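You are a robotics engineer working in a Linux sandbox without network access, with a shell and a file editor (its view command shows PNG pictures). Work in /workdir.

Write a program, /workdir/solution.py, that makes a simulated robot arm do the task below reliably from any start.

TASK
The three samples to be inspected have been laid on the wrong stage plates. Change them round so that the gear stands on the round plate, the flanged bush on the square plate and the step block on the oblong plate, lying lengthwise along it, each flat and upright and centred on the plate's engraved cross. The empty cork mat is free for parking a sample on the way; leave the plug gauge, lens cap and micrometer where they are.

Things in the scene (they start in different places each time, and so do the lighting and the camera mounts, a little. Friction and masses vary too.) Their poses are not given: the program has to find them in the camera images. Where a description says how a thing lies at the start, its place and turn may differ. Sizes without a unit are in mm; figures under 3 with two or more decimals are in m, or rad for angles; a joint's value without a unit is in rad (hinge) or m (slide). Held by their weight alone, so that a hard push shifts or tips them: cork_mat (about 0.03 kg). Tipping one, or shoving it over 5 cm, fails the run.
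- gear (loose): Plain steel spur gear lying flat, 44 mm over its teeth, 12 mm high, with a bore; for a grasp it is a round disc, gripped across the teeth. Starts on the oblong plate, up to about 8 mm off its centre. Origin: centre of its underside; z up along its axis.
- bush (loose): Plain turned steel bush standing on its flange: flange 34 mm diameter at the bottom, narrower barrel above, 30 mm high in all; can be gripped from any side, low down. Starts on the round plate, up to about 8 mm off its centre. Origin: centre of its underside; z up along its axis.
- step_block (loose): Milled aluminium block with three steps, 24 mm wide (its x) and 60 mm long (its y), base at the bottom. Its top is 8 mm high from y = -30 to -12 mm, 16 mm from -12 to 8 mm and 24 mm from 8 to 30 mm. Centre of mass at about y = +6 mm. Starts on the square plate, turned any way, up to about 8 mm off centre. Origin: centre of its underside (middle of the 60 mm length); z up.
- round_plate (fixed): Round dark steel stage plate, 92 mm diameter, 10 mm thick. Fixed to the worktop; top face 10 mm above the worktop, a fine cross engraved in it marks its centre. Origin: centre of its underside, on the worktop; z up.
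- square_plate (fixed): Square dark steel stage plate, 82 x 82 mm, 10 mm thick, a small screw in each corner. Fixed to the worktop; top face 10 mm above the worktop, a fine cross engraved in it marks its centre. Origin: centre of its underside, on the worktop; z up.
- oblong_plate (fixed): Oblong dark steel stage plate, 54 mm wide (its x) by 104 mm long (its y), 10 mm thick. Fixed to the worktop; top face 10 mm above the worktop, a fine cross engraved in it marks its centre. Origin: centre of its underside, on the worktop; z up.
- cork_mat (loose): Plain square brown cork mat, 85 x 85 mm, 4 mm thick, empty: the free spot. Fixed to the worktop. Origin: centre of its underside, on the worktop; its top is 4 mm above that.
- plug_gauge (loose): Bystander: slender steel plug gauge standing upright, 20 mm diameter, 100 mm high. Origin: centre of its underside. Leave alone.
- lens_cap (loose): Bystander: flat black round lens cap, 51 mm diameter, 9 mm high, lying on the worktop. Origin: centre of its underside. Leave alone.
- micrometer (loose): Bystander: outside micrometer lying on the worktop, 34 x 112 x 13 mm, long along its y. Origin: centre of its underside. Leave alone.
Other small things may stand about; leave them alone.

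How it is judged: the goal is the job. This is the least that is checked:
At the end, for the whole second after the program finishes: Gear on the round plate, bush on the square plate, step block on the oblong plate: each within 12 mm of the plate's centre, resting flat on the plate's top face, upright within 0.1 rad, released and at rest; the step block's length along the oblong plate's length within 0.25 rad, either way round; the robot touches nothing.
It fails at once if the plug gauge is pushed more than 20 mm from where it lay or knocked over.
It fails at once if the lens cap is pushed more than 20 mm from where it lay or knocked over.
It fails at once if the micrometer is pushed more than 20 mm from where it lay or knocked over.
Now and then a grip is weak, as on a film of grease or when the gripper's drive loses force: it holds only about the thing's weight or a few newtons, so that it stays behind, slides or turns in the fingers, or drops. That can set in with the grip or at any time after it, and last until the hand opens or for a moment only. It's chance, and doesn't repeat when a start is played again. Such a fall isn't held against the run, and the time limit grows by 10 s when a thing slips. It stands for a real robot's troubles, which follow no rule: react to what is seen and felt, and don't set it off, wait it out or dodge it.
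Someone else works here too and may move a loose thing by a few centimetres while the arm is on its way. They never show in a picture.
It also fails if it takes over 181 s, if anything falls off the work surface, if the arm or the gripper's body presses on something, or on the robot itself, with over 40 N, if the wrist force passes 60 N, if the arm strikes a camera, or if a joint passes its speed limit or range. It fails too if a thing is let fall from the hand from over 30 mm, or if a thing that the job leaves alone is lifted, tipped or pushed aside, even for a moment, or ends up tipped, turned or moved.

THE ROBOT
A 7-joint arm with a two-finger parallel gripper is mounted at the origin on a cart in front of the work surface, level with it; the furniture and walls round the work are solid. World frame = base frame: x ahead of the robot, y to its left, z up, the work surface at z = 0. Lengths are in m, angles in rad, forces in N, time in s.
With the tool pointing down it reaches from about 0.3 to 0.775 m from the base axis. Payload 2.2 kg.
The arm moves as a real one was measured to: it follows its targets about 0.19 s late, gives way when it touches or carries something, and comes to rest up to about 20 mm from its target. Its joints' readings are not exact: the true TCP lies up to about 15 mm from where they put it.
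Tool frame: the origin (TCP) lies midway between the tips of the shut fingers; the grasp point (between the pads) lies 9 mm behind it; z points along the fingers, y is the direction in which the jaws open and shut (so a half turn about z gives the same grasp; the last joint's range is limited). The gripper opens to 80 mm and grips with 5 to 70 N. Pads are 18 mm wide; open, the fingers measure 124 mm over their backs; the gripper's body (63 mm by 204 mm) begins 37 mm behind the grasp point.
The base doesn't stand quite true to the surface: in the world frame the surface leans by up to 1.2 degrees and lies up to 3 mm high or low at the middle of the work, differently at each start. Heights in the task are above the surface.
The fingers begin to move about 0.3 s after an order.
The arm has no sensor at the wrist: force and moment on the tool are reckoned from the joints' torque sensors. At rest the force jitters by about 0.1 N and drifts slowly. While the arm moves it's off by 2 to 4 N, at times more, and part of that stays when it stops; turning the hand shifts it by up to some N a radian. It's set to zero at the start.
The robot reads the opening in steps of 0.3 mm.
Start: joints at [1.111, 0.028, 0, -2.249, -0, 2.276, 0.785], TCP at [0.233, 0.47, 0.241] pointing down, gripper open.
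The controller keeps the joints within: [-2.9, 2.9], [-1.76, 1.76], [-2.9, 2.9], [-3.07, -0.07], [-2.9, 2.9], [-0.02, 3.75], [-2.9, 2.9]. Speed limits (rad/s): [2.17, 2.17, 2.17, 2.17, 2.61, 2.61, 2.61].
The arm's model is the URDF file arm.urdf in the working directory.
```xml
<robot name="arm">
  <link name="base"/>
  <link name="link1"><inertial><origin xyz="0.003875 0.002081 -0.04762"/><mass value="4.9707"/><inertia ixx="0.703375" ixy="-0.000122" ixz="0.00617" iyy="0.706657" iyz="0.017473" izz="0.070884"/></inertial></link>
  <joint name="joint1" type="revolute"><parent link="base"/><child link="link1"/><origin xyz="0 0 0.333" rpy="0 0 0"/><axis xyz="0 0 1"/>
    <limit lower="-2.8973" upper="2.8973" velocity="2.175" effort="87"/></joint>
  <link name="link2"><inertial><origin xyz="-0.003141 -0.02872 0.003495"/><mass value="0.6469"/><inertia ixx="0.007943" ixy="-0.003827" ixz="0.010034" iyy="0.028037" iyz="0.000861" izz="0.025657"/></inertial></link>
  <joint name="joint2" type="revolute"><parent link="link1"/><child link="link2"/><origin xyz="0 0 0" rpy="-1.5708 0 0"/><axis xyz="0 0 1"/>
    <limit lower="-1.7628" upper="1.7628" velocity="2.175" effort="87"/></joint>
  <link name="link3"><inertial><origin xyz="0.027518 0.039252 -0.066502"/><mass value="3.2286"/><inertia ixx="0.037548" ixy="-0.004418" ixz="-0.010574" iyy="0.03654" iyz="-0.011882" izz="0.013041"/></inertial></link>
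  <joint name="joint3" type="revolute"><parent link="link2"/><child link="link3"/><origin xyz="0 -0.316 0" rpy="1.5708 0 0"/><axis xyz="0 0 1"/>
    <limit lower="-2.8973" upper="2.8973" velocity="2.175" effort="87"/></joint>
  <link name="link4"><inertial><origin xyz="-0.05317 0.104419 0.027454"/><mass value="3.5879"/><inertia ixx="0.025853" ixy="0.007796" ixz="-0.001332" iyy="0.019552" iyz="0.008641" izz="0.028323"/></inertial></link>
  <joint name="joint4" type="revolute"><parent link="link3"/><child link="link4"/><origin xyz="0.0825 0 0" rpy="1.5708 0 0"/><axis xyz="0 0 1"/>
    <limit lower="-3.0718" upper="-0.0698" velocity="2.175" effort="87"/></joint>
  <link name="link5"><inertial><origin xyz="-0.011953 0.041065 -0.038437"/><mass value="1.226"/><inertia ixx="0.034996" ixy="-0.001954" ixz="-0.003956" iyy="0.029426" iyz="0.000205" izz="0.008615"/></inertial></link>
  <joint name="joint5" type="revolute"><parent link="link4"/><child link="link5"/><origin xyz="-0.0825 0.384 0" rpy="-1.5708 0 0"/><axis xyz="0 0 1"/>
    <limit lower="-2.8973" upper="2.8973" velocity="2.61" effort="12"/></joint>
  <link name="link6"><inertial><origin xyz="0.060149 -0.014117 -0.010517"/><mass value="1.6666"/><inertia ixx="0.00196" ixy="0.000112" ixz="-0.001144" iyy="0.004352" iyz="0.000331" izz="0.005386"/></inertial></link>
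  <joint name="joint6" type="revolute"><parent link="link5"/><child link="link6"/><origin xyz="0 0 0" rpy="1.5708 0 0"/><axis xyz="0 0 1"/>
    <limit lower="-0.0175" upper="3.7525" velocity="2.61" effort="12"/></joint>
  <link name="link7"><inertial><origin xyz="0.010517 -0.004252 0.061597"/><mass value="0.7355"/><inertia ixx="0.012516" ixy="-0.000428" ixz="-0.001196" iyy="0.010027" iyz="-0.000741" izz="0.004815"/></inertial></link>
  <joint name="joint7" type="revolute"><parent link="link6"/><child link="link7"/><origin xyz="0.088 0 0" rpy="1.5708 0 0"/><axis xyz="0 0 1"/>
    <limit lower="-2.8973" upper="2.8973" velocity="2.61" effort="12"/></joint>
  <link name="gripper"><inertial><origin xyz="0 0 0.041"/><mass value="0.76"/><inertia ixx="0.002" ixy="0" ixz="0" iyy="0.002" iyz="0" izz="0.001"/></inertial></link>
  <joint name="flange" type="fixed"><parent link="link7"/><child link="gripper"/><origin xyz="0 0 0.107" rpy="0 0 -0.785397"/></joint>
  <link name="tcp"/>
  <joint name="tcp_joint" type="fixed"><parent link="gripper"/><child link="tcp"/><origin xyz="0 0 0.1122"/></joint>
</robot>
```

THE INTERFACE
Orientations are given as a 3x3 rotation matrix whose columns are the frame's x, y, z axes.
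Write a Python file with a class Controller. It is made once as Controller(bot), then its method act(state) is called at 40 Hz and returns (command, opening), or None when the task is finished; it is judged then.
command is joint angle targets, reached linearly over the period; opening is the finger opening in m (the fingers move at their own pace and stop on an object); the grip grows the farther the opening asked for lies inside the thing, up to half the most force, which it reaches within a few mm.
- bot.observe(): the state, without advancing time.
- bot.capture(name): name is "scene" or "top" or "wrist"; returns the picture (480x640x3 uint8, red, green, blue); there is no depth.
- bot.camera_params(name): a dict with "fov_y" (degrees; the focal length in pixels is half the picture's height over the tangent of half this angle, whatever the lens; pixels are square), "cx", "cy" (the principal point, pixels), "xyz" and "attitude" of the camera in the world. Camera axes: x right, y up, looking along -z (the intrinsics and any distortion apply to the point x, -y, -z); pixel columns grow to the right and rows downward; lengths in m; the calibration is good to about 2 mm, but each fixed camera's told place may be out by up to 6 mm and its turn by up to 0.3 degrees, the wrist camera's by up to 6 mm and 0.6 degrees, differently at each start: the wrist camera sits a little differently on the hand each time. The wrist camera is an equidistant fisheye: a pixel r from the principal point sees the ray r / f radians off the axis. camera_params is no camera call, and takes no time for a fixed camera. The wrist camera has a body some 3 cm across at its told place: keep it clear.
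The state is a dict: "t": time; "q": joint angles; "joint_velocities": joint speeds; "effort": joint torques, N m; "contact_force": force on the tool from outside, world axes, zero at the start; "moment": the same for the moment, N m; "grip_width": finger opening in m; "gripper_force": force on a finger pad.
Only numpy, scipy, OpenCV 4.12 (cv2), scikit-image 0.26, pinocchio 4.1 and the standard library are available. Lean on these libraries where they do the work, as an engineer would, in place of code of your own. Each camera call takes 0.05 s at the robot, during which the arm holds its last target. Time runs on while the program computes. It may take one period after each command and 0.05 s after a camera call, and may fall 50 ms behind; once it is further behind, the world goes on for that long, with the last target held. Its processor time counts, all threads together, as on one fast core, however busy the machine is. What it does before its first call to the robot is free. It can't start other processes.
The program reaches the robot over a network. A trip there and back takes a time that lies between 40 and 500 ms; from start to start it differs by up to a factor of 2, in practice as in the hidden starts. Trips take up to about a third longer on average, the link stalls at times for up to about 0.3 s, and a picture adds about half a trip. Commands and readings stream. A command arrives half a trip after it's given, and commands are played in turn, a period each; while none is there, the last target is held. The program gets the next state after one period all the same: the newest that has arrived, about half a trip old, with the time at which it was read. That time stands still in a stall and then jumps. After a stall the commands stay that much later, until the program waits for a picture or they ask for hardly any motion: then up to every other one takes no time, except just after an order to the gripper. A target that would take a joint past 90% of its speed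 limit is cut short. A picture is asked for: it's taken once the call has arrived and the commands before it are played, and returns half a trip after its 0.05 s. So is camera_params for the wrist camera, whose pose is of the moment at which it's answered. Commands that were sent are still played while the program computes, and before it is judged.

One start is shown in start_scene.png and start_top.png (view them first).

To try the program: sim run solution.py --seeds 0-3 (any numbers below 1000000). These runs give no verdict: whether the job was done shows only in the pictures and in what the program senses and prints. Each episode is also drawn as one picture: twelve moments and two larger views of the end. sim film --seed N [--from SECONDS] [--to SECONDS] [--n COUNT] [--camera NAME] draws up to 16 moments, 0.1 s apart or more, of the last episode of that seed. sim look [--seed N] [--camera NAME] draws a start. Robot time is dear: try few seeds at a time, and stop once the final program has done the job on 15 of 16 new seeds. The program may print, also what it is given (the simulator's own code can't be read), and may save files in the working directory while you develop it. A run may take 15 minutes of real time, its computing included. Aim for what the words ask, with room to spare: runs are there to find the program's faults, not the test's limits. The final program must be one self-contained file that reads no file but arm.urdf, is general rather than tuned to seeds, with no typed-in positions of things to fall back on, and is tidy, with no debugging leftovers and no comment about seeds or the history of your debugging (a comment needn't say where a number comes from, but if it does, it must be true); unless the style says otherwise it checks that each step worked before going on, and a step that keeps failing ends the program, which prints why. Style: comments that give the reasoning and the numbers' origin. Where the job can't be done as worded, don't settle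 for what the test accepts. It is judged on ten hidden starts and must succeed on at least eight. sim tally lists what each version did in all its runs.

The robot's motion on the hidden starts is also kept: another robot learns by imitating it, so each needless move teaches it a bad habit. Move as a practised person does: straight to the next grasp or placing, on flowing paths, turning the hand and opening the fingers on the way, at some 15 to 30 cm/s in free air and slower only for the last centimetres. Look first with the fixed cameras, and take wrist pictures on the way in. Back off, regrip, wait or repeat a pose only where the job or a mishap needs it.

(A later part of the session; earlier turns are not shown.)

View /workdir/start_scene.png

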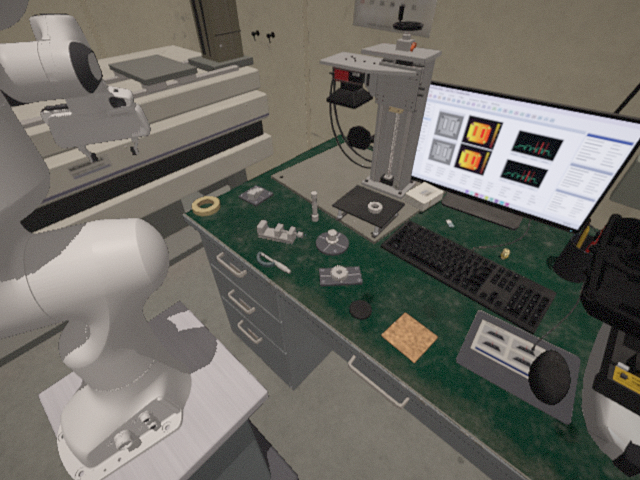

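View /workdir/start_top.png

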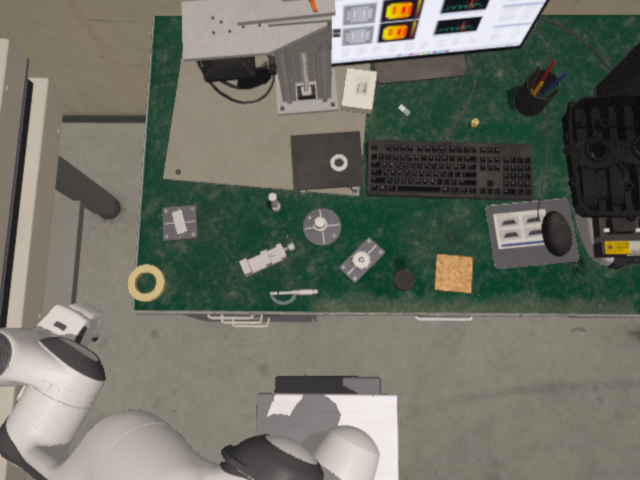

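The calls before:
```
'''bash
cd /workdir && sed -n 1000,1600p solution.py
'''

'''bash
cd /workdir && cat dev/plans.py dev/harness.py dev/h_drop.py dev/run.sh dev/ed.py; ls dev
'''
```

```text
        if fit.score < SURE:
            return None
        T = pose(fit.pose[:3, 3], yaw_of(fit.pose))
        if station is MAT:
            self.bench.stations[MAT] = self.drift.to_map(T)
        else:
            self.drift.add(station, self.bench.stations[station][:3, 3], T[:3, 3])
        return T

    def support(self, T):
        """The height on the map of whatever lies under the middle of a sample."""
        for station, S in self.bench.stations.items():
            if station.shape.prisms[0].contains(carry(inv(S), np.r_[T[:2, 3], S[2, 3] + 0.001])[None])[0]:
                return S[2, 3] + station.height
        return 0.0

    def see_sample(self, view, sample, reach):
        """Look for a sample within reach of where it should be; update the map if it shows."""
        spin = 0 if sample is BUSH else 0.2
        lean = 0.02     # the bench isn't quite level in the frame of the joint readings
        last = self.where[sample]
        floor = self.floor_under(sample, last)
        expected = self.drift.from_map(pose((*last[:2, 3], floor), yaw_of(last)))
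        others = [self.drift.from_map(T) for other, T in self.where.items() if other is not sample]

        def best(fits):
            return max([Fit(expected, 0.0)] + [fit for fit in fits if all(gap(fit.pose, T) > 0.02 for T in others)],
                       key=lambda fit: fit.score)

        def find(guesses, reach, tilt, spin=spin, cell=0.002):
            return locate(view, sample, guesses, reach, [0.02, 0.02, 0.006, tilt, tilt, spin], cell, metal=True)

        # What it stands on gives its height better than its size in the picture does.
        free = find(turns(sample, expected), reach, lean)
        on_map = self.drift.to_map(free.pose)
        sight = carry(free.pose, UP * sample.shape.level) - view.eye
        seated = shifted(free.pose, sight * (self.support(on_map) - on_map[2, 3]) / sight[2])
        fit = best([polish(view, sample, seated, [0.01, 0.01, 0.0005, lean, lean, spin], (3, 2, 2), metal=True)])
        if fit.score < (0.85 if sample in self.fallen else 0.7):
            # It may be on top of something else, leaning on an edge, or tipped over.
            raised = [find(turns(sample, shifted(expected, UP * (z - floor))), reach, 0.1)
                      for z in (0.02, 0.04) if sample in self.fallen]
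            upright = best([free, *raised]).pose
            leaning = find([upright @ pose(yaw=a) @ pose(pitch=tilt) @ pose(yaw=-a) for tilt in (0.18, 0.36)
                            for a in np.arange(8) * np.pi / 4], 0.012, 0.2, cell=0.0015)
            lying = [find(guesses, reach, 0.1, 0.2, 0.003) for guesses in tipped(sample, expected[:3, 3])
                     if sample in self.fallen]
            other = best([*raised, leaning, *lying])
            if other.score > fit.score + 0.08:
                fit = other
        if fit.score < SURE:
            return False
        self.where[sample] = self.drift.to_map(fit.pose)
        return True

    def floor_under(self, sample, T):
        """The height on the map of a sample's lowest point, or of its support if that is much the same."""
        lowest, support = underside(sample, T), self.support(T)
        return support if lowest < support + 0.008 else lowest

    def see_held(self, view, sample, expected):
        """The held sample's pose in the hand; between the pads it mostly slides and pitches."""
        sigma = [0.01, 0.002, 0.004, 0.04, 0.1, 0.2 if sample is GEAR else 0.03]
        fit = locate(view, sample, [expected], 0.006, sigma, cell=0.0015)
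        if fit.score < 0.8:
            slipped = [shifted(GRASP_POINT @ pose(pitch=pitch) @ inv(GRASP_POINT) @ expected, UP * z)
                       for z in (0, -0.005, -0.01) for pitch in np.arange(-8, 9) * 0.17]
            other = locate(view, sample, slipped, 0.02, sigma, cell=0.0015)
            if other.score > fit.score + 0.03:
                fit = other
        return fit

    def misfit(self, sample, T, plate):
        """How far a sample is from its plate's centre, and how far it is turned from the plate."""
        turn = abs(wrap(yaw_of(T) - yaw_of(plate), np.pi)) if sample is BLOCK else 0.0
        return gap(T, plate), turn

    def all_in_place(self):
        """Check the samples that were set down earlier with the fixed cameras.

        One that looks wrong is left for the wrist camera to visit.  One that the arm hides
        from both cameras rests on the checks made as it was set down.
        """
        unsure, suspect = self.done - {self.last_seen}, set()
        for name in ("top", "scene"):
            seer = self.bench.top if name == "top" else self.bench.scene
            seer.blockers = self.arm.outline(self.state["q"])
            in_sight = [sample for sample in unsure if seer.shows(
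                carry(self.where[sample], loop(circle(0.06, 8), 0.015))).all()]
            if not in_sight:
                continue
            view = self.fixed_view(name)
            view.blockers = seer.blockers
            for sample in in_sight:
                plate = self.bench.stations[GOAL[sample]]
                if name == "scene":
                    plate = roughly(view, GOAL[sample], self.bench.scene_drift.from_map(plate), 0.006).pose
                fit = roughly(view, sample, on_top(GOAL[sample], plate), 0.014)
                off, turn = self.misfit(sample, fit.pose, plate)
                self.say(f"{name} camera: {sample.name} {off * 1000:.1f} mm off centre")
                # These cameras are coarse, so they are allowed half as much again.
                if fit.score > SURE and off < 1.5 * CENTRED and turn < 1.5 * ALIGNED:
                    unsure.remove(sample)
                else:
                    suspect.add(sample)
        self.done -= unsure & suspect
        return len(self.done) == len(GOAL)

    # ------------------------------------------------------------ planning

    def obstacles(self, where, without=None, floor=np.inf):
        """Columns of what mustn't be touched: measured things, other samples, stations above floor."""
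        solids = self.bench.solids
        if 0.018 < floor < np.inf:      # the sample has fallen on to one of them
            solids = solids[solids[:, 2] > floor + 0.016]
        columns = [solids]
        for sample, T in where.items():
            if sample is not without:
                columns.append(carry(T, sample.shape.points[::4]))
        for station, T in self.bench.stations.items():
            if T[2, 3] + station.height > floor + 0.005:
                columns.append(carry(T, station.shape.points[::2]))
        return np.vstack(columns)

    def stances(self, rows, boxes, columns):
        """Each hand pose's cost in radians of turning (crowding, joint 7's limit), and its room."""
        room = clearance(rows, boxes, columns)
        crowding = 4 * (np.maximum(0.015 - room, 0) / 0.012) ** 2 + 0.8 * ramp(-room, -0.04, -0.015)
        clutter = 1.5 * ramp(-clearance(rows, boxes, self.bench.clutter), -0.012, 0.002)
        last_joint = abs(rows[:, 3] - np.arctan2(rows[:, 1], rows[:, 0]) - np.pi / 4)
        return crowding + clutter + 0.5 * np.maximum(last_joint - 1.7, 0), room

    def spot_on(self, station):
        """Where a sample's underside goes: the centre, or on the mat a little away from a neighbour."""
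        T = on_top(station, self.bench.stations[station])
        if station is MAT:
            away = T[:2, 3] - self.bench.solids[:, :2]
            distance = np.linalg.norm(away, axis=1)
            k = distance.argmin()
            T[:2, 3] += away[k] / distance[k] * np.clip(0.05 - distance[k], 0, 0.01)
        return T

    def plan(self, sample, station, where, yaw):
        """The cheapest grasp and pair of hand yaws for one move, for a hand now at this yaw."""
        source, goal = where[sample], self.spot_on(station)
        plans = []
        for grasp in GRASPS[sample]:
            if plans and min(plan.cost for plan in plans) < grasp.cost:
                break
            pick = carry(source, np.array(grasp.spot, float))
            picks = yaw_choices(pick, *((yaw, 0.17) if grasp.turn is None else (yaw_of(source) + grasp.turn, np.pi)))
            places = yaw_choices(goal[:3, 3] + UP * grasp.spot[2], *(
                (yaw, 0.17) if grasp.turn is None or station is MAT else (yaw_of(goal) + grasp.turn, np.pi)))
            pick_cost, pick_room = self.stances(picks, hand_boxes(grasp.opening),
                                                self.obstacles(where, sample, source[2, 3]))
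            place_cost, place_room = self.stances(places, hand_boxes(grasp.opening, sample, grasp),
                                                  self.obstacles(where, sample, goal[2, 3]))
            cost = ((pick_cost + abs(picks[:, 3] - yaw))[:, None] + place_cost
                    + 1.1 * abs(picks[:, 3:] - places[:, 3]))      # rather turn with the hand empty
            i, j = np.unravel_index(cost.argmin(), cost.shape)
            plans.append(Plan(cost[i, j] + grasp.cost, min(pick_room[i], place_room[j]), grasp, picks[i], places[j]))
        return min(plans, key=lambda plan: plan.cost)

    def is_free(self, station, sample, where):
        return all(gap(T, self.bench.stations[station]) > 0.012 + RADIUS[other] + RADIUS[sample]
                   for other, T in where.items() if other is not sample)

    def open_moves(self, where, done):
        """The samples whose plates are free go there; if there is none, one is parked."""
        left = [sample for sample in GOAL if sample not in done]
        return ([(sample, GOAL[sample]) for sample in left if self.is_free(GOAL[sample], sample, where)]
                or [(sample, MAT) for sample in left
                    if self.is_free(MAT, sample, where) and gap(where[sample], self.bench.stations[MAT]) > 0.03])

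    def next_move(self):
        """The first move of the cheapest way to finish."""
        def cost_after(move, where, done, at, depth):
            sample, station = move
            plan = self.plan(sample, station, where, at[3])
            way = np.linalg.norm(plan.pick[:2] - at[:2]) + np.linalg.norm(plan.place[:2] - plan.pick[:2])
            yaw = plan.place[3] - (plan.grasp.turn or 0)
            where = {**where, sample: pose(self.spot_on(station)[:3, 3], yaw)}
            done = done if station is MAT else done | {sample}
            rest = self.open_moves(where, done) if depth else []
            return plan.cost + way / TURN_LENGTH + min(
                (cost_after(m, where, done, plan.place, depth - 1) for m in rest), default=0)

        moves = self.open_moves(self.where, self.done)
        if not moves:
            raise GiveUp("neither a plate nor the mat is free")
        near = [move for move in moves if np.linalg.norm(self.where[move[0]][:2, 3] - self.arm.at[:2]) < 0.06]
        if len(near or moves) == 1:     # finish with what is under the hand before going elsewhere
            return (near or moves)[0]
        return min(moves, key=lambda move: cost_after(move, self.where, self.done, self.arm.at, 3))

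    def reading(self, row):
        """A hand pose on the map, in the frame of the joint readings."""
        return row + np.r_[self.drift.at(row[:3]), 0]

    def route(self, end, boxes, load=None):
        """The shortest and lowest arch from here to end that keeps clear of everything.

        In case it drops, a load goes low, away from the bench's edge, and round other things.
        """
        start = self.arm.at
        reach = np.linalg.norm(end[:2] - start[:2])
        side = np.r_[start[1] - end[1], end[0] - start[0], 0] / (reach + 1e-9)
        things = self.obstacles(self.where, load)
        # Until the first wrist picture the hand's place on the map is vague.
        margins = (things, 0.014 if self.drift.seen else 0.04), (self.bench.clutter, 0.008)
        floor = (self.drift.at(start[:3])[2] + self.drift.at(end[:3])[2]) / 2 - boxes[:, 4].min()
        share = np.linspace(0, 1, 13)[:, None]
        arch = np.sin(np.pi * share)
        options = []
        for bow in [0] + [b for b in (-0.025, 0.025, -0.05, 0.05, -0.08, 0.08) if abs(b) < 0.4 * reach]:
            track = start[:3] + (end - start)[:3] * share + arch * bow * side
            cost = arc_lengths(track[:, :2])[-1]
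            if load:
                way = (track - self.drift.at(track))[1:-1]
                apart = np.linalg.norm(way[:, None, :2] - things[:, :2], axis=2).min(1)
                cost += reach * (ramp(-apart, -0.05, -0.02) + 2 * ramp(-self.bench.inland(way), -0.09, -0.04)).mean()
            for height in ((0.046, 0.06) if load else ()) + (0.072, 0.085, 0.105, 0.135):
                options.append((cost + 2 * height, floor + height if reach > 0.05 else height - 0.02, track))
        best = None
        for _, height, track in sorted(options, key=lambda option: option[0]):
            a, b = max(start[2], height), max(end[2], height)
            middle = np.c_[track[:, :2], a + (b - a) * share + arch * min(0.008, 0.06 * reach)]
            path = flowing([start[:3], *middle, end[:3]], (start[3], end[3]), 0.022,
                           turn_from=min(a - start[2], 0.035))
            rows = path[::5].copy()
            rows[:, :3] -= self.drift.at(rows[:, :3])
            gone, lack = arc_lengths(rows[:, :3]), 0
            for columns, margin in margins:
                # Near its ends a path can't have more room than the ends themselves.
                room = clearance(rows, boxes, columns)
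                ends = np.minimum(room[0] + 0.15 * gone, room[-1] + 0.15 * (gone[-1] - gone)) - 0.003
                lack = max(lack, (np.minimum(margin, ends) - room).max())
                if lack > 0:
                    break
            if lack <= 0:
                return path
            if best is None or lack + 0.01 * (columns is things) < best[0] - 0.002:
                best = lack + 0.01 * (columns is things), path
        return best[1]

    # ------------------------------------------------------------ moving

    def wait(self, seconds):
        for _ in range(round(seconds / TICK)):
            yield

    def travel(self, end, opening):
        """Go to end with the hand empty, setting the fingers once they are clear."""
        low = self.arm.at[2]
        if np.linalg.norm(end - self.arm.at) < 0.002 and opening == self.arm.opening:
            return
        rows = timed(self.route(end, hand_boxes(max(opening, self.arm.opening))), SPEED)
        for left in self.arm.follow(rows):
            if self.arm.at[2] > low + 0.02 or left < len(rows) / 2:
                self.arm.opening = opening
            yield

    def descent(self, end, via, landing=None):
        """Line up over end, via above it, then go straight down."""
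        start = self.arm.at
        corners = [start[:3], end[:3] + UP * min(via, start[2] - end[2]), end[:3]]
        return timed(flowing(corners, (start[3], end[3]), 0.008, turn_until=via / 2), DESCENT, landing)

    def holding(self, width):
        return self.state["grip_width"] > width - 0.75 * SQUEEZE

    def let_go(self, opening):
        self.arm.opening, self.arm.load = opening, 0.0
        yield from self.wait(FINGER_DELAY + 0.05)

    def gripped(self, sample, grasp):
        """Wait for the closing fingers; whether they have the sample."""
        for _ in self.wait(1.6):
            width, force = self.state["grip_width"], self.state["gripper_force"]
            if force > FIRM or not self.holding(grasp.width):
                break
            yield
        # A hand that stays high has come down on top of something.
        high = self.arm.hand(self.state["q"])[2, 3] - self.arm.at[2]
        if abs(width - grasp.width) < 0.004 and force > 1 and high < 0.005:
            return True
        self.say(f"bad grasp of the {sample.name}: {width * 1000:.1f} mm wide, "
                 f"{force:.0f} N, hand {high * 1000:.1f} mm high")
        self.fallen.add(sample)
        yield from self.let_go(grasp.opening)
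        return False

    def take(self, sample, grasp, end):
        """Go down and close; return the sample's pose in the hand, or None if that failed."""
        for left in self.arm.follow(self.descent(end, 0.03)):
            if left * TICK < FINGER_DELAY + 0.12:   # the fingers start as the hand comes to rest
                self.arm.opening = grasp.width - SQUEEZE
            yield
        if not (yield from self.gripped(sample, grasp)):
            return None
        self.arm.load = MASS[sample]
        self.fallen.discard(sample)
        held = inv(self.arm.hand(self.state["q"])) @ self.drift.from_map(self.where[sample])
        held[1, 3] = 0      # the jaws have centred it
        return held

    def bring(self, sample, grasp, end):
        """Carry the sample to end; return False, having stopped, if it is lost on the way."""
        rows = timed(self.route(end, hand_boxes(grasp.width, sample, grasp), sample), CARRYING)
        for k, _ in enumerate(self.arm.follow(rows)):
            yield
            if not self.holding(grasp.width):
                self.lost(sample, grasp)
                slowing = k + np.cumsum(np.linspace(1, 0, 12)[1:])
                yield from self.arm.follow(resample(rows, np.arange(len(rows)), slowing))
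                return False
        return True

    def lost(self, sample, grasp):
        """Unless it was never lifted, a lost sample lies about where the hand was at the time."""
        hand = self.drift.to_map(self.arm.hand(self.state["q"]))
        if gap(hand, self.where[sample]) > 0.025:
            self.where[sample] = pose((*hand[:2, 3], self.support(hand)), yaw_of(self.where[sample]))
        self.fallen.add(sample)
        self.arm.load, self.arm.opening = 0.0, grasp.opening
        self.say(f"the {sample.name} slipped out of the fingers")

    def hunt(self, sample):
        """Find a missing sample: from higher up, then with the top camera and the arm drawn back."""
        def look_from_above(T):
            self.where[sample] = pose((*T[:2, 3], self.support(T)))
            rows = yaw_choices(np.r_[T[:2, 3], 0.135], self.arm.at[3], 0.17)
            yield from self.travel(self.reading(rows[abs(rows[:, 3] - self.arm.at[3]).argmin()]), 0.08)
            return self.see_sample(self.wrist_view()[0], sample, 0.11)

        self.say(f"looking for the {sample.name}")
        self.fallen.add(sample)
        if (yield from look_from_above(self.where[sample])):
            return
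        yield from self.travel(self.home, 0.08)
        places = [T for T in self.bench.newcomers(self.fixed_view("top"))
                  if all(gap(T, S) > 0.03 for other, S in self.where.items() if other is not sample)]
        for T in places[:2] + [self.bench.stations[START[sample]]]:
            if (yield from look_from_above(T)):
                return
        raise GiveUp(f"the {sample.name} isn't anywhere in sight")

    def approach(self, sample, station):
        """Go to just above a sample and look at it; whether it is there."""
        T = self.where[sample]
        upright = pose((*T[:2, 3], self.floor_under(sample, T)), yaw_of(T))
        plan = self.plan(sample, station, {**self.where, sample: upright}, self.arm.at[3])
        # At first the readings may be 15 mm out; after a fall the sample may be up on something.
        extra = 0.017 if not self.drift.seen or sample in self.fallen else 0
        hover = plan.pick + [0, 0, HOVER + extra, 0]
        boxes, things = hand_boxes(plan.grasp.opening), self.obstacles(self.where, sample)
        while clearance(hover[None], boxes, things)[0] < 0.008:
            hover[2] += 0.01
        yield from self.travel(self.reading(hover), plan.grasp.opening)
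        view, _ = self.wrist_view()
        for under, S in self.bench.stations.items():
            if gap(S, T) < 0.06:
                self.see_station(view, under)
        if not self.drift.seen:
            raise GiveUp(f"the wrist camera doesn't show the {START[sample].name}")
        return self.see_sample(view, sample, 0.09 if sample in self.fallen else 0.055)

    def transfer(self, sample, station):
        """One try at moving a sample; whatever happens, the map says afterwards where it is."""
        if not (yield from self.approach(sample, station)):
            yield from self.hunt(sample)
            return False
        T = self.where[sample]
        off, turn = self.misfit(sample, T, self.bench.stations[GOAL[sample]])
        if off < CENTRED and turn < ALIGNED and tilt_of(T) < UPRIGHT:
            self.say(f"wrist camera: {sample.name} {off * 1000:.1f} mm off centre")
            self.done.add(sample)
            self.last_seen = sample
            return True
        if np.linalg.norm(T[:2, 3] - self.arm.at[:2] + self.drift.at(T[:3, 3])[:2]) > 0.055:
            return False    # too far to the side to measure well: go over it and look again
        if tilt_of(T) > TIPPED:
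            yield from self.set_upright(sample)
            return False
        plan = self.plan(sample, station, self.where, self.arm.at[3])
        if plan.room < -0.003:      # the columns are about that much too large
            raise GiveUp(f"no room for the hand to move the {sample.name} without touching something else")
        yield from self.line_up(plan.grasp, plan.pick)
        held = yield from self.take(sample, plan.grasp, self.reading(plan.pick))
        return (held is not None
                and (yield from self.bring(sample, plan.grasp, self.reading(plan.place) + [0, 0, LOW_HOVER, 0]))
                and (yield from self.set_down(sample, station, plan.grasp, held)))

    def line_up(self, grasp, pick):
        """If the sample isn't lying as expected, turn the hand and set the fingers while still high."""
        if abs(pick[3] - self.arm.at[3]) > 0.4 or grasp.opening != self.arm.opening:
            above = self.reading(pick)
            above[2] = max(above[2] + HOVER, self.arm.at[2])
            yield from self.travel(above, grasp.opening)

    def touch_down(self, touch):
        """Lower the load; whether it landed at the height expected."""
        start = self.arm.at[2]
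        yield from self.arm.follow(self.descent(touch - [0, 0, PRESS, 0], 0.02, LANDING))
        # The readings are late: once they show the last millimetres, the load is down.
        for _ in self.wait(1.2):
            q = self.state["q"]
            z = self.arm.hand(q)[2, 3]
            sinking = -self.arm.jacobian(q, self.arm.tcp)[2] @ self.state["joint_velocities"]
            if z < touch[2] + 0.003:
                return True
            if z < start - 0.01 and sinking < 0.005 and self.state["contact_force"][2] > 3:
                break
            yield
        return False

    def set_down(self, sample, station, grasp, expected):
        """Look at the sample in the hand and at the station, then set the one on the other."""
        view, hand = self.wrist_view()
        if not self.holding(grasp.width):
            self.lost(sample, grasp)
            self.see_sample(view, sample, 0.11)
            return False
        fit = self.see_held(view.seen_from(hand), sample, expected)
        held = fit.pose if fit.score > SURE else expected
        view.blockers += [(hand @ held, prism) for prism in sample.shape.prisms]
        seen = self.see_station(view, station)

        goal = self.drift.from_map(self.spot_on(station))
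        yaw = self.arm.at[3]
        if sample is BLOCK and station is not MAT:
            yaw += wrap(yaw_of(goal if seen is None else seen) - yaw_of(held) - yaw, np.pi)
        centre = carry(pose(yaw=yaw), held[:3, 3])
        # A level sample's height comes from its middle; one that has swung lands on an edge.
        lowest = held[2, 3] if tilt_of(held) < 0.06 else underside(sample, held)
        landed = yield from self.touch_down(np.r_[goal[:2, 3] - centre[:2], goal[2, 3] - min(lowest, 0), yaw])
        sound = (landed and seen is not None and fit.score > SURE and tilt_of(held) < UPRIGHT
                 and self.state["gripper_force"] > FIRM)
        self.where[sample] = self.drift.to_map(pose(goal[:3, 3], yaw + yaw_of(held)))
        yield from self.let_go(grasp.opening)
        self.say(f"{sample.name} set down on the {station.name}")
        # One that went down in doubt, and the last of all, get a look from above.
        if not sound:
            self.fallen.add(sample)
        elif station is not MAT and len(self.done) < len(GOAL) - 1:
            self.done.add(sample)
        return True

    def set_upright(self, sample):
        """Stand up a sample that lies on its side.

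        It is laid on a free station pointing along the arm, gripped anew with the hand
        leaning one way, and let go with the hand leaning the other: 64 degrees up, it
        is well past its balance and settles on its base.
        """
        lean = 0.56
        T = self.where[sample]
        if sample not in SIDE_GRASPS or tilt_of(T) > 2.2:
            raise GiveUp(f"the {sample.name} has fallen in a way that the hand can't right")
        self.say(f"the {sample.name} is on its side")
        grasp, floor = SIDE_GRASPS[sample], self.floor_under(sample, T)
        rise = 0.006        # puts the grasp point about level with the middle of either sample
        heading = np.arctan2(T[1, 2], T[0, 2])
        picks = yaw_choices(np.r_[carry(T, np.array(grasp.spot))[:2], floor + rise], heading, np.pi)
        cost, room = self.stances(picks, hand_boxes(grasp.opening), self.obstacles(self.where, sample, floor))
        k = (cost + abs(picks[:, 3] - self.arm.at[3])).argmin()
        pick, pick_room = picks[k], room[k]

        # What the hand sweeps while it leans both ways, and the places where joint 6 allows that.
        swept = np.float32([(-0.035, 0.035, -1, grasp.opening / 2 + 0.022, 0), (-0.06, 0.06, -1, 0.102, 0.022),
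                            (-0.13, 0.13, -1, 0.102, 0.045)])
        spots = [self.spot_on(station)[:3, 3] for station in self.bench.stations
                 if self.is_free(station, sample, self.where)]
        places = [row for spot in spots if np.hypot(*spot[:2]) > 0.44
                  for row in yaw_choices(spot + UP * rise, np.arctan2(spot[1], spot[0]), np.pi)]
        if not places:
            raise GiveUp(f"no free place to stand the {sample.name} up")
        places = np.array(places)
        cost, room = self.stances(places, swept, self.obstacles(self.where, sample))
        k = (cost + abs(places[:, 3] - pick[3]) + np.linalg.norm(places[:, :2] - pick[:2], axis=1)).argmin()
        if min(pick_room, room[k]) < 0:
            raise GiveUp(f"no room for the hand to stand the {sample.name} up")
        place = self.reading(places[k])
        place[3] += wrap(np.arctan2(place[1], place[0]) - place[3], np.pi)

        yield from self.line_up(grasp, pick)
        held = yield from self.take(sample, grasp, self.reading(pick))
        if held is None or not (yield from self.bring(sample, grasp, place + [0, 0, LOW_HOVER, 0])):
            return
        yield from self.touch_down(place)
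        self.where[sample] = self.drift.to_map(pose(place[:3], place[3]) @ held)
        self.fallen.add(sample)

        def swing(pitches, lifts):
            """Pitch about the grasp point while it rises through these heights."""
            share = np.linspace(0, 1, 40)
            lift = np.polyval(np.polyfit([0, 0.5, 1], lifts, 2), share)
            pitch = np.interp(share, [0, 1], pitches)
            pivot = pose(place[:3], place[3]) @ GRASP_POINT
            tips = [(pivot @ pose(UP * h, pitch=p) @ inv(GRASP_POINT))[:3, 3] for h, p in zip(lift, pitch)]
            yield from self.arm.follow(timed(np.c_[tips, np.full(len(tips), place[3]), pitch], DESCENT))

        towards_top = lean * np.sign(held[0, 2])
        yield from self.let_go(grasp.width + 0.01)
        yield from swing((0, towards_top), (0, 0, 0))
        self.arm.opening = grasp.width - SQUEEZE
        yield from self.wait(FINGER_DELAY)
        pitch, lift = towards_top, 0
        if (yield from self.gripped(sample, grasp)):
            turned = pose(pitch=-2 * towards_top) @ inv(GRASP_POINT) @ held
            pitch, lift = -towards_top, max(0.002 - underside(sample, turned) - GRASP_POINT[2, 3] - rise, 0)
            yield from swing((towards_top, pitch), (0, lift + 0.008, lift))
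            yield from self.let_go(grasp.opening)
            yield from self.wait(0.3)   # while it settles
            self.where[sample] = pose(places[k, :3] - UP * rise, yaw_of(self.where[sample]))
        yield from swing((pitch, 0), (lift, 0.035, 0.06))
```

```text
from common import *
import os,time
os.chdir('/workdir');exec(open('solution.py').read())
ims=[]
for f in sorted(glob.glob('dev/s0_*.pkl')):
    d=pickle.load(open(f,'rb'))
    class B:
        def observe(s):return d['st']
    c=Controller(B());c.bench=Bench(View(d['top'],d['top_p']),View(d['scene'],d['scene_p']))
    for s,p in START.items():c.where[s]=roughly(c.bench.top,s,on_top(p,pose(c.bench.stations[p][:3,3])),.016).pose
    im=rect(d['top'],d['top_p'],0.01,.30,.76,-.47,.47,.002);P=lambda p:(int((.47-p[1])/.002),int((.76-p[0])/.002));out=f[-7:-4];tm=0
    so=c.bench.solids;q=so[(abs(so[:,0]-.615)<.015)&(abs(so[:,1]-.03)<.04)];out+=f' stage {q[:,2].max(initial=0)*1000:.0f} n {len(so)}'
    for p in so: cv2.circle(im,P(p),1,(255,0,0) if p[2]>.085 else (255,160,0) if p[2]>.058 else (255,0,255) if p[2]>.03 else (0,255,255),-1)
    while len(c.done)<3:
        s,st=c.next_move();pl=c.plan(s,st,c.where,c.arm.at[3]);t=time.process_time()
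        a=c.route(pl.pick+[0,0,HOVER,0],hand_boxes(pl.grasp.opening));c.drift.add(0,np.zeros(3),np.zeros(3));c.arm.at=pl.pick;t1=time.process_time()
        bx=hand_boxes(pl.grasp.width,s,pl.grasp);b=c.route(pl.place+[0,0,LOW_HOVER,0],bx,s);c.arm.at=pl.place;tm=max(tm,t1-t,time.process_time()-t1)
        rm=clearance(b[::4],bx,c.obstacles(c.where,s)).min()
        out+=f" | {s.name[:4]}{pl.grasp.cost} room {pl.room*1000:3.0f} z {min(a[:,2].max(),.199)*1000:3.0f} {(b[:,2].max()-pl.grasp.spot[2])*1000:3.0f} r {rm*1000:3.0f}"
        cv2.polylines(im,[np.int32([P(p) for p in a])],0,(0,200,255));cv2.polylines(im,[np.int32([P(p) for p in b])],0,(255,0,0))
        for r in (pl.pick,pl.place):cv2.polylines(im,[np.int32([P(p) for p in carry(pose(r[:3],r[3]),loop(rectangle(-.032,.032,-.102,.102),0))])],0,(255,255,0))
        c.where[s]=pose(c.spot_on(st)[:3,3],pl.place[3]-(pl.grasp.turn or 0))
        if st is not MAT:c.done.add(s)
    print(out,round(tm,2));ims.append(im)
montage(ims,4,'dev/m2.png')
import pickle,time,os
exec(open('/workdir/solution.py').read())
Base=Controller
_loc=locate;FITS=[]
def locate(view,thing,guesses,*a,**k):
    f=_loc(view,thing,guesses,*a,**k);FITS.append((thing.name,f.pose,float(f.score),view.camera,len(guesses)));return f
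class Spy:
    def __init__(s,b):s.b=b;s.pics=[]
    def observe(s):return s.b.observe()
    def camera_params(s,n):return s.b.camera_params(n)
    def capture(s,n):
        im=s.b.capture(n);s.pics.append(dict(n=n,im=im,st=s.b.observe(),nfit=len(FITS)));return im
class Controller(Base):
    def __init__(s,bot):
        s.log=[];Base.__init__(s,Spy(bot))
    def hook(s,st,r):return r
    def act(s,st):
        t=time.process_time()
        try:r=Base.act(s,st)
        except Exception:
            import traceback;print(traceback.format_exc());r=None
        if r is not None:r=s.hook(st,r)
        s.log.append(dict(st,ref=s.arm.at.copy(),cmd=s.arm.target.copy(),w=s.arm.opening,cpu=time.process_time()-t,npic=len(s.bot.pics)))
        if r is None:
            k=time.time_ns();print('DUMP',k)
            pickle.dump(dict(log=s.log,pics=s.bot.pics,fits=FITS,lens=s.lens,mount=s.mount,steel=s.bench.solids,drift=[(k.name,*v) for k,v in s.drift.seen.items()],top=s.bench.top.params,scene=s.bench.scene.params),open(f'/workdir/dev/r_{k}.pkl','wb'))
        return r
exec(open('/workdir/dev/harness.py').read())
H=Controller
class Controller(H):
    n=0;fired=0;left=0
    def hook(s,st,r):
        if not hasattr(s,'rng'):
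            s.rng=np.random.default_rng(int(s.bench.top.eye[0]*1e6));s.when=s.rng.integers(22,45);s.did=set()
        s.n=s.n+1 if s.arm.load else 0
        if s.n==s.when and s.arm.load not in s.did:
            s.did.add(s.arm.load);s.left=5;s.when=s.rng.integers(22,45);print('INJECT',st['t'])
        if s.left:
            s.left-=1;return r[0],r[1]+.012
        return r
#!/bin/bash
cd /workdir; sim run ${2:-dev/harness.py} --seeds $1 > dev/out.txt 2>&1; python - <<'P'
import re,os
t=open('/workdir/dev/out.txt').read()
for blk in re.split(r'(?m)^(?=seed \d+: )',t):
    m=re.match(r'seed (\d+)',blk);k=re.search(r'DUMP (\d+)',blk)
    if m and k:os.rename(f'/workdir/dev/r_{k[1]}.pkl',f'/workdir/dev/run{m[1]}.pkl')
print(re.sub(r'.*DUMP.*\n','',t).replace("(forces smoothed over 0.04 s; joint_speed as a share of its limit)",""))
P
s=open('/workdir/solution.py').read()
def rep(a,b):
    global s
    assert s.count(a)>=1,a
    s=s.replace(a,b)
def between(a,b,new):
    global s
    i=s.index(a);j=s.index(b,i) if b else len(s);s=s[:i]+new+s[j:]
def save():open('/workdir/solution.py','w').write(s)
a.py
b.py
ba.py
c.py
common.py
ed.py
ends.py
fits1.pkl
h_drop.py
h_len.py
harness.py
m.png
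m2.png
m8.png
mt1.pkl
off.py
out.txt
p1.pkl
p2_1799214059551043070.pkl
p2_1799214059669799737.pkl
pad.py
part1.py
part2.py
part3.py
plans.py
probe0.py
probe1.py
probe2.py
run.sh
run1.pkl
run10.pkl
run11.pkl
run12.pkl
run13.pkl
run2.pkl
run3.pkl
run4.pkl
run5.pkl
run6.pkl
run7.pkl
run8.pkl
run9.pkl
s0.txt
s0_000.pkl
s0_001.pkl
s0_002.pkl
s0_003.pkl
s0_004.pkl
s0_005.pkl
s0_006.pkl
s0_007.pkl
s0_008.pkl
s0_009.pkl
s0_010.pkl
s0_011.pkl
s0_012.pkl
s0_013.pkl
s0_014.pkl
s0_015.pkl
s0_016.pkl
s0_017.pkl
s0_018.pkl
s0_019.pkl
s0_020.pkl
s0_021.pkl
s0_022.pkl
s0_023.pkl
s0_024.pkl
s0_025.pkl
s0_026.pkl
s0_027.pkl
s0_028.pkl
s0_029.pkl
show.py
sysid.py
v1.py
v1_solution.py
v2.py
```

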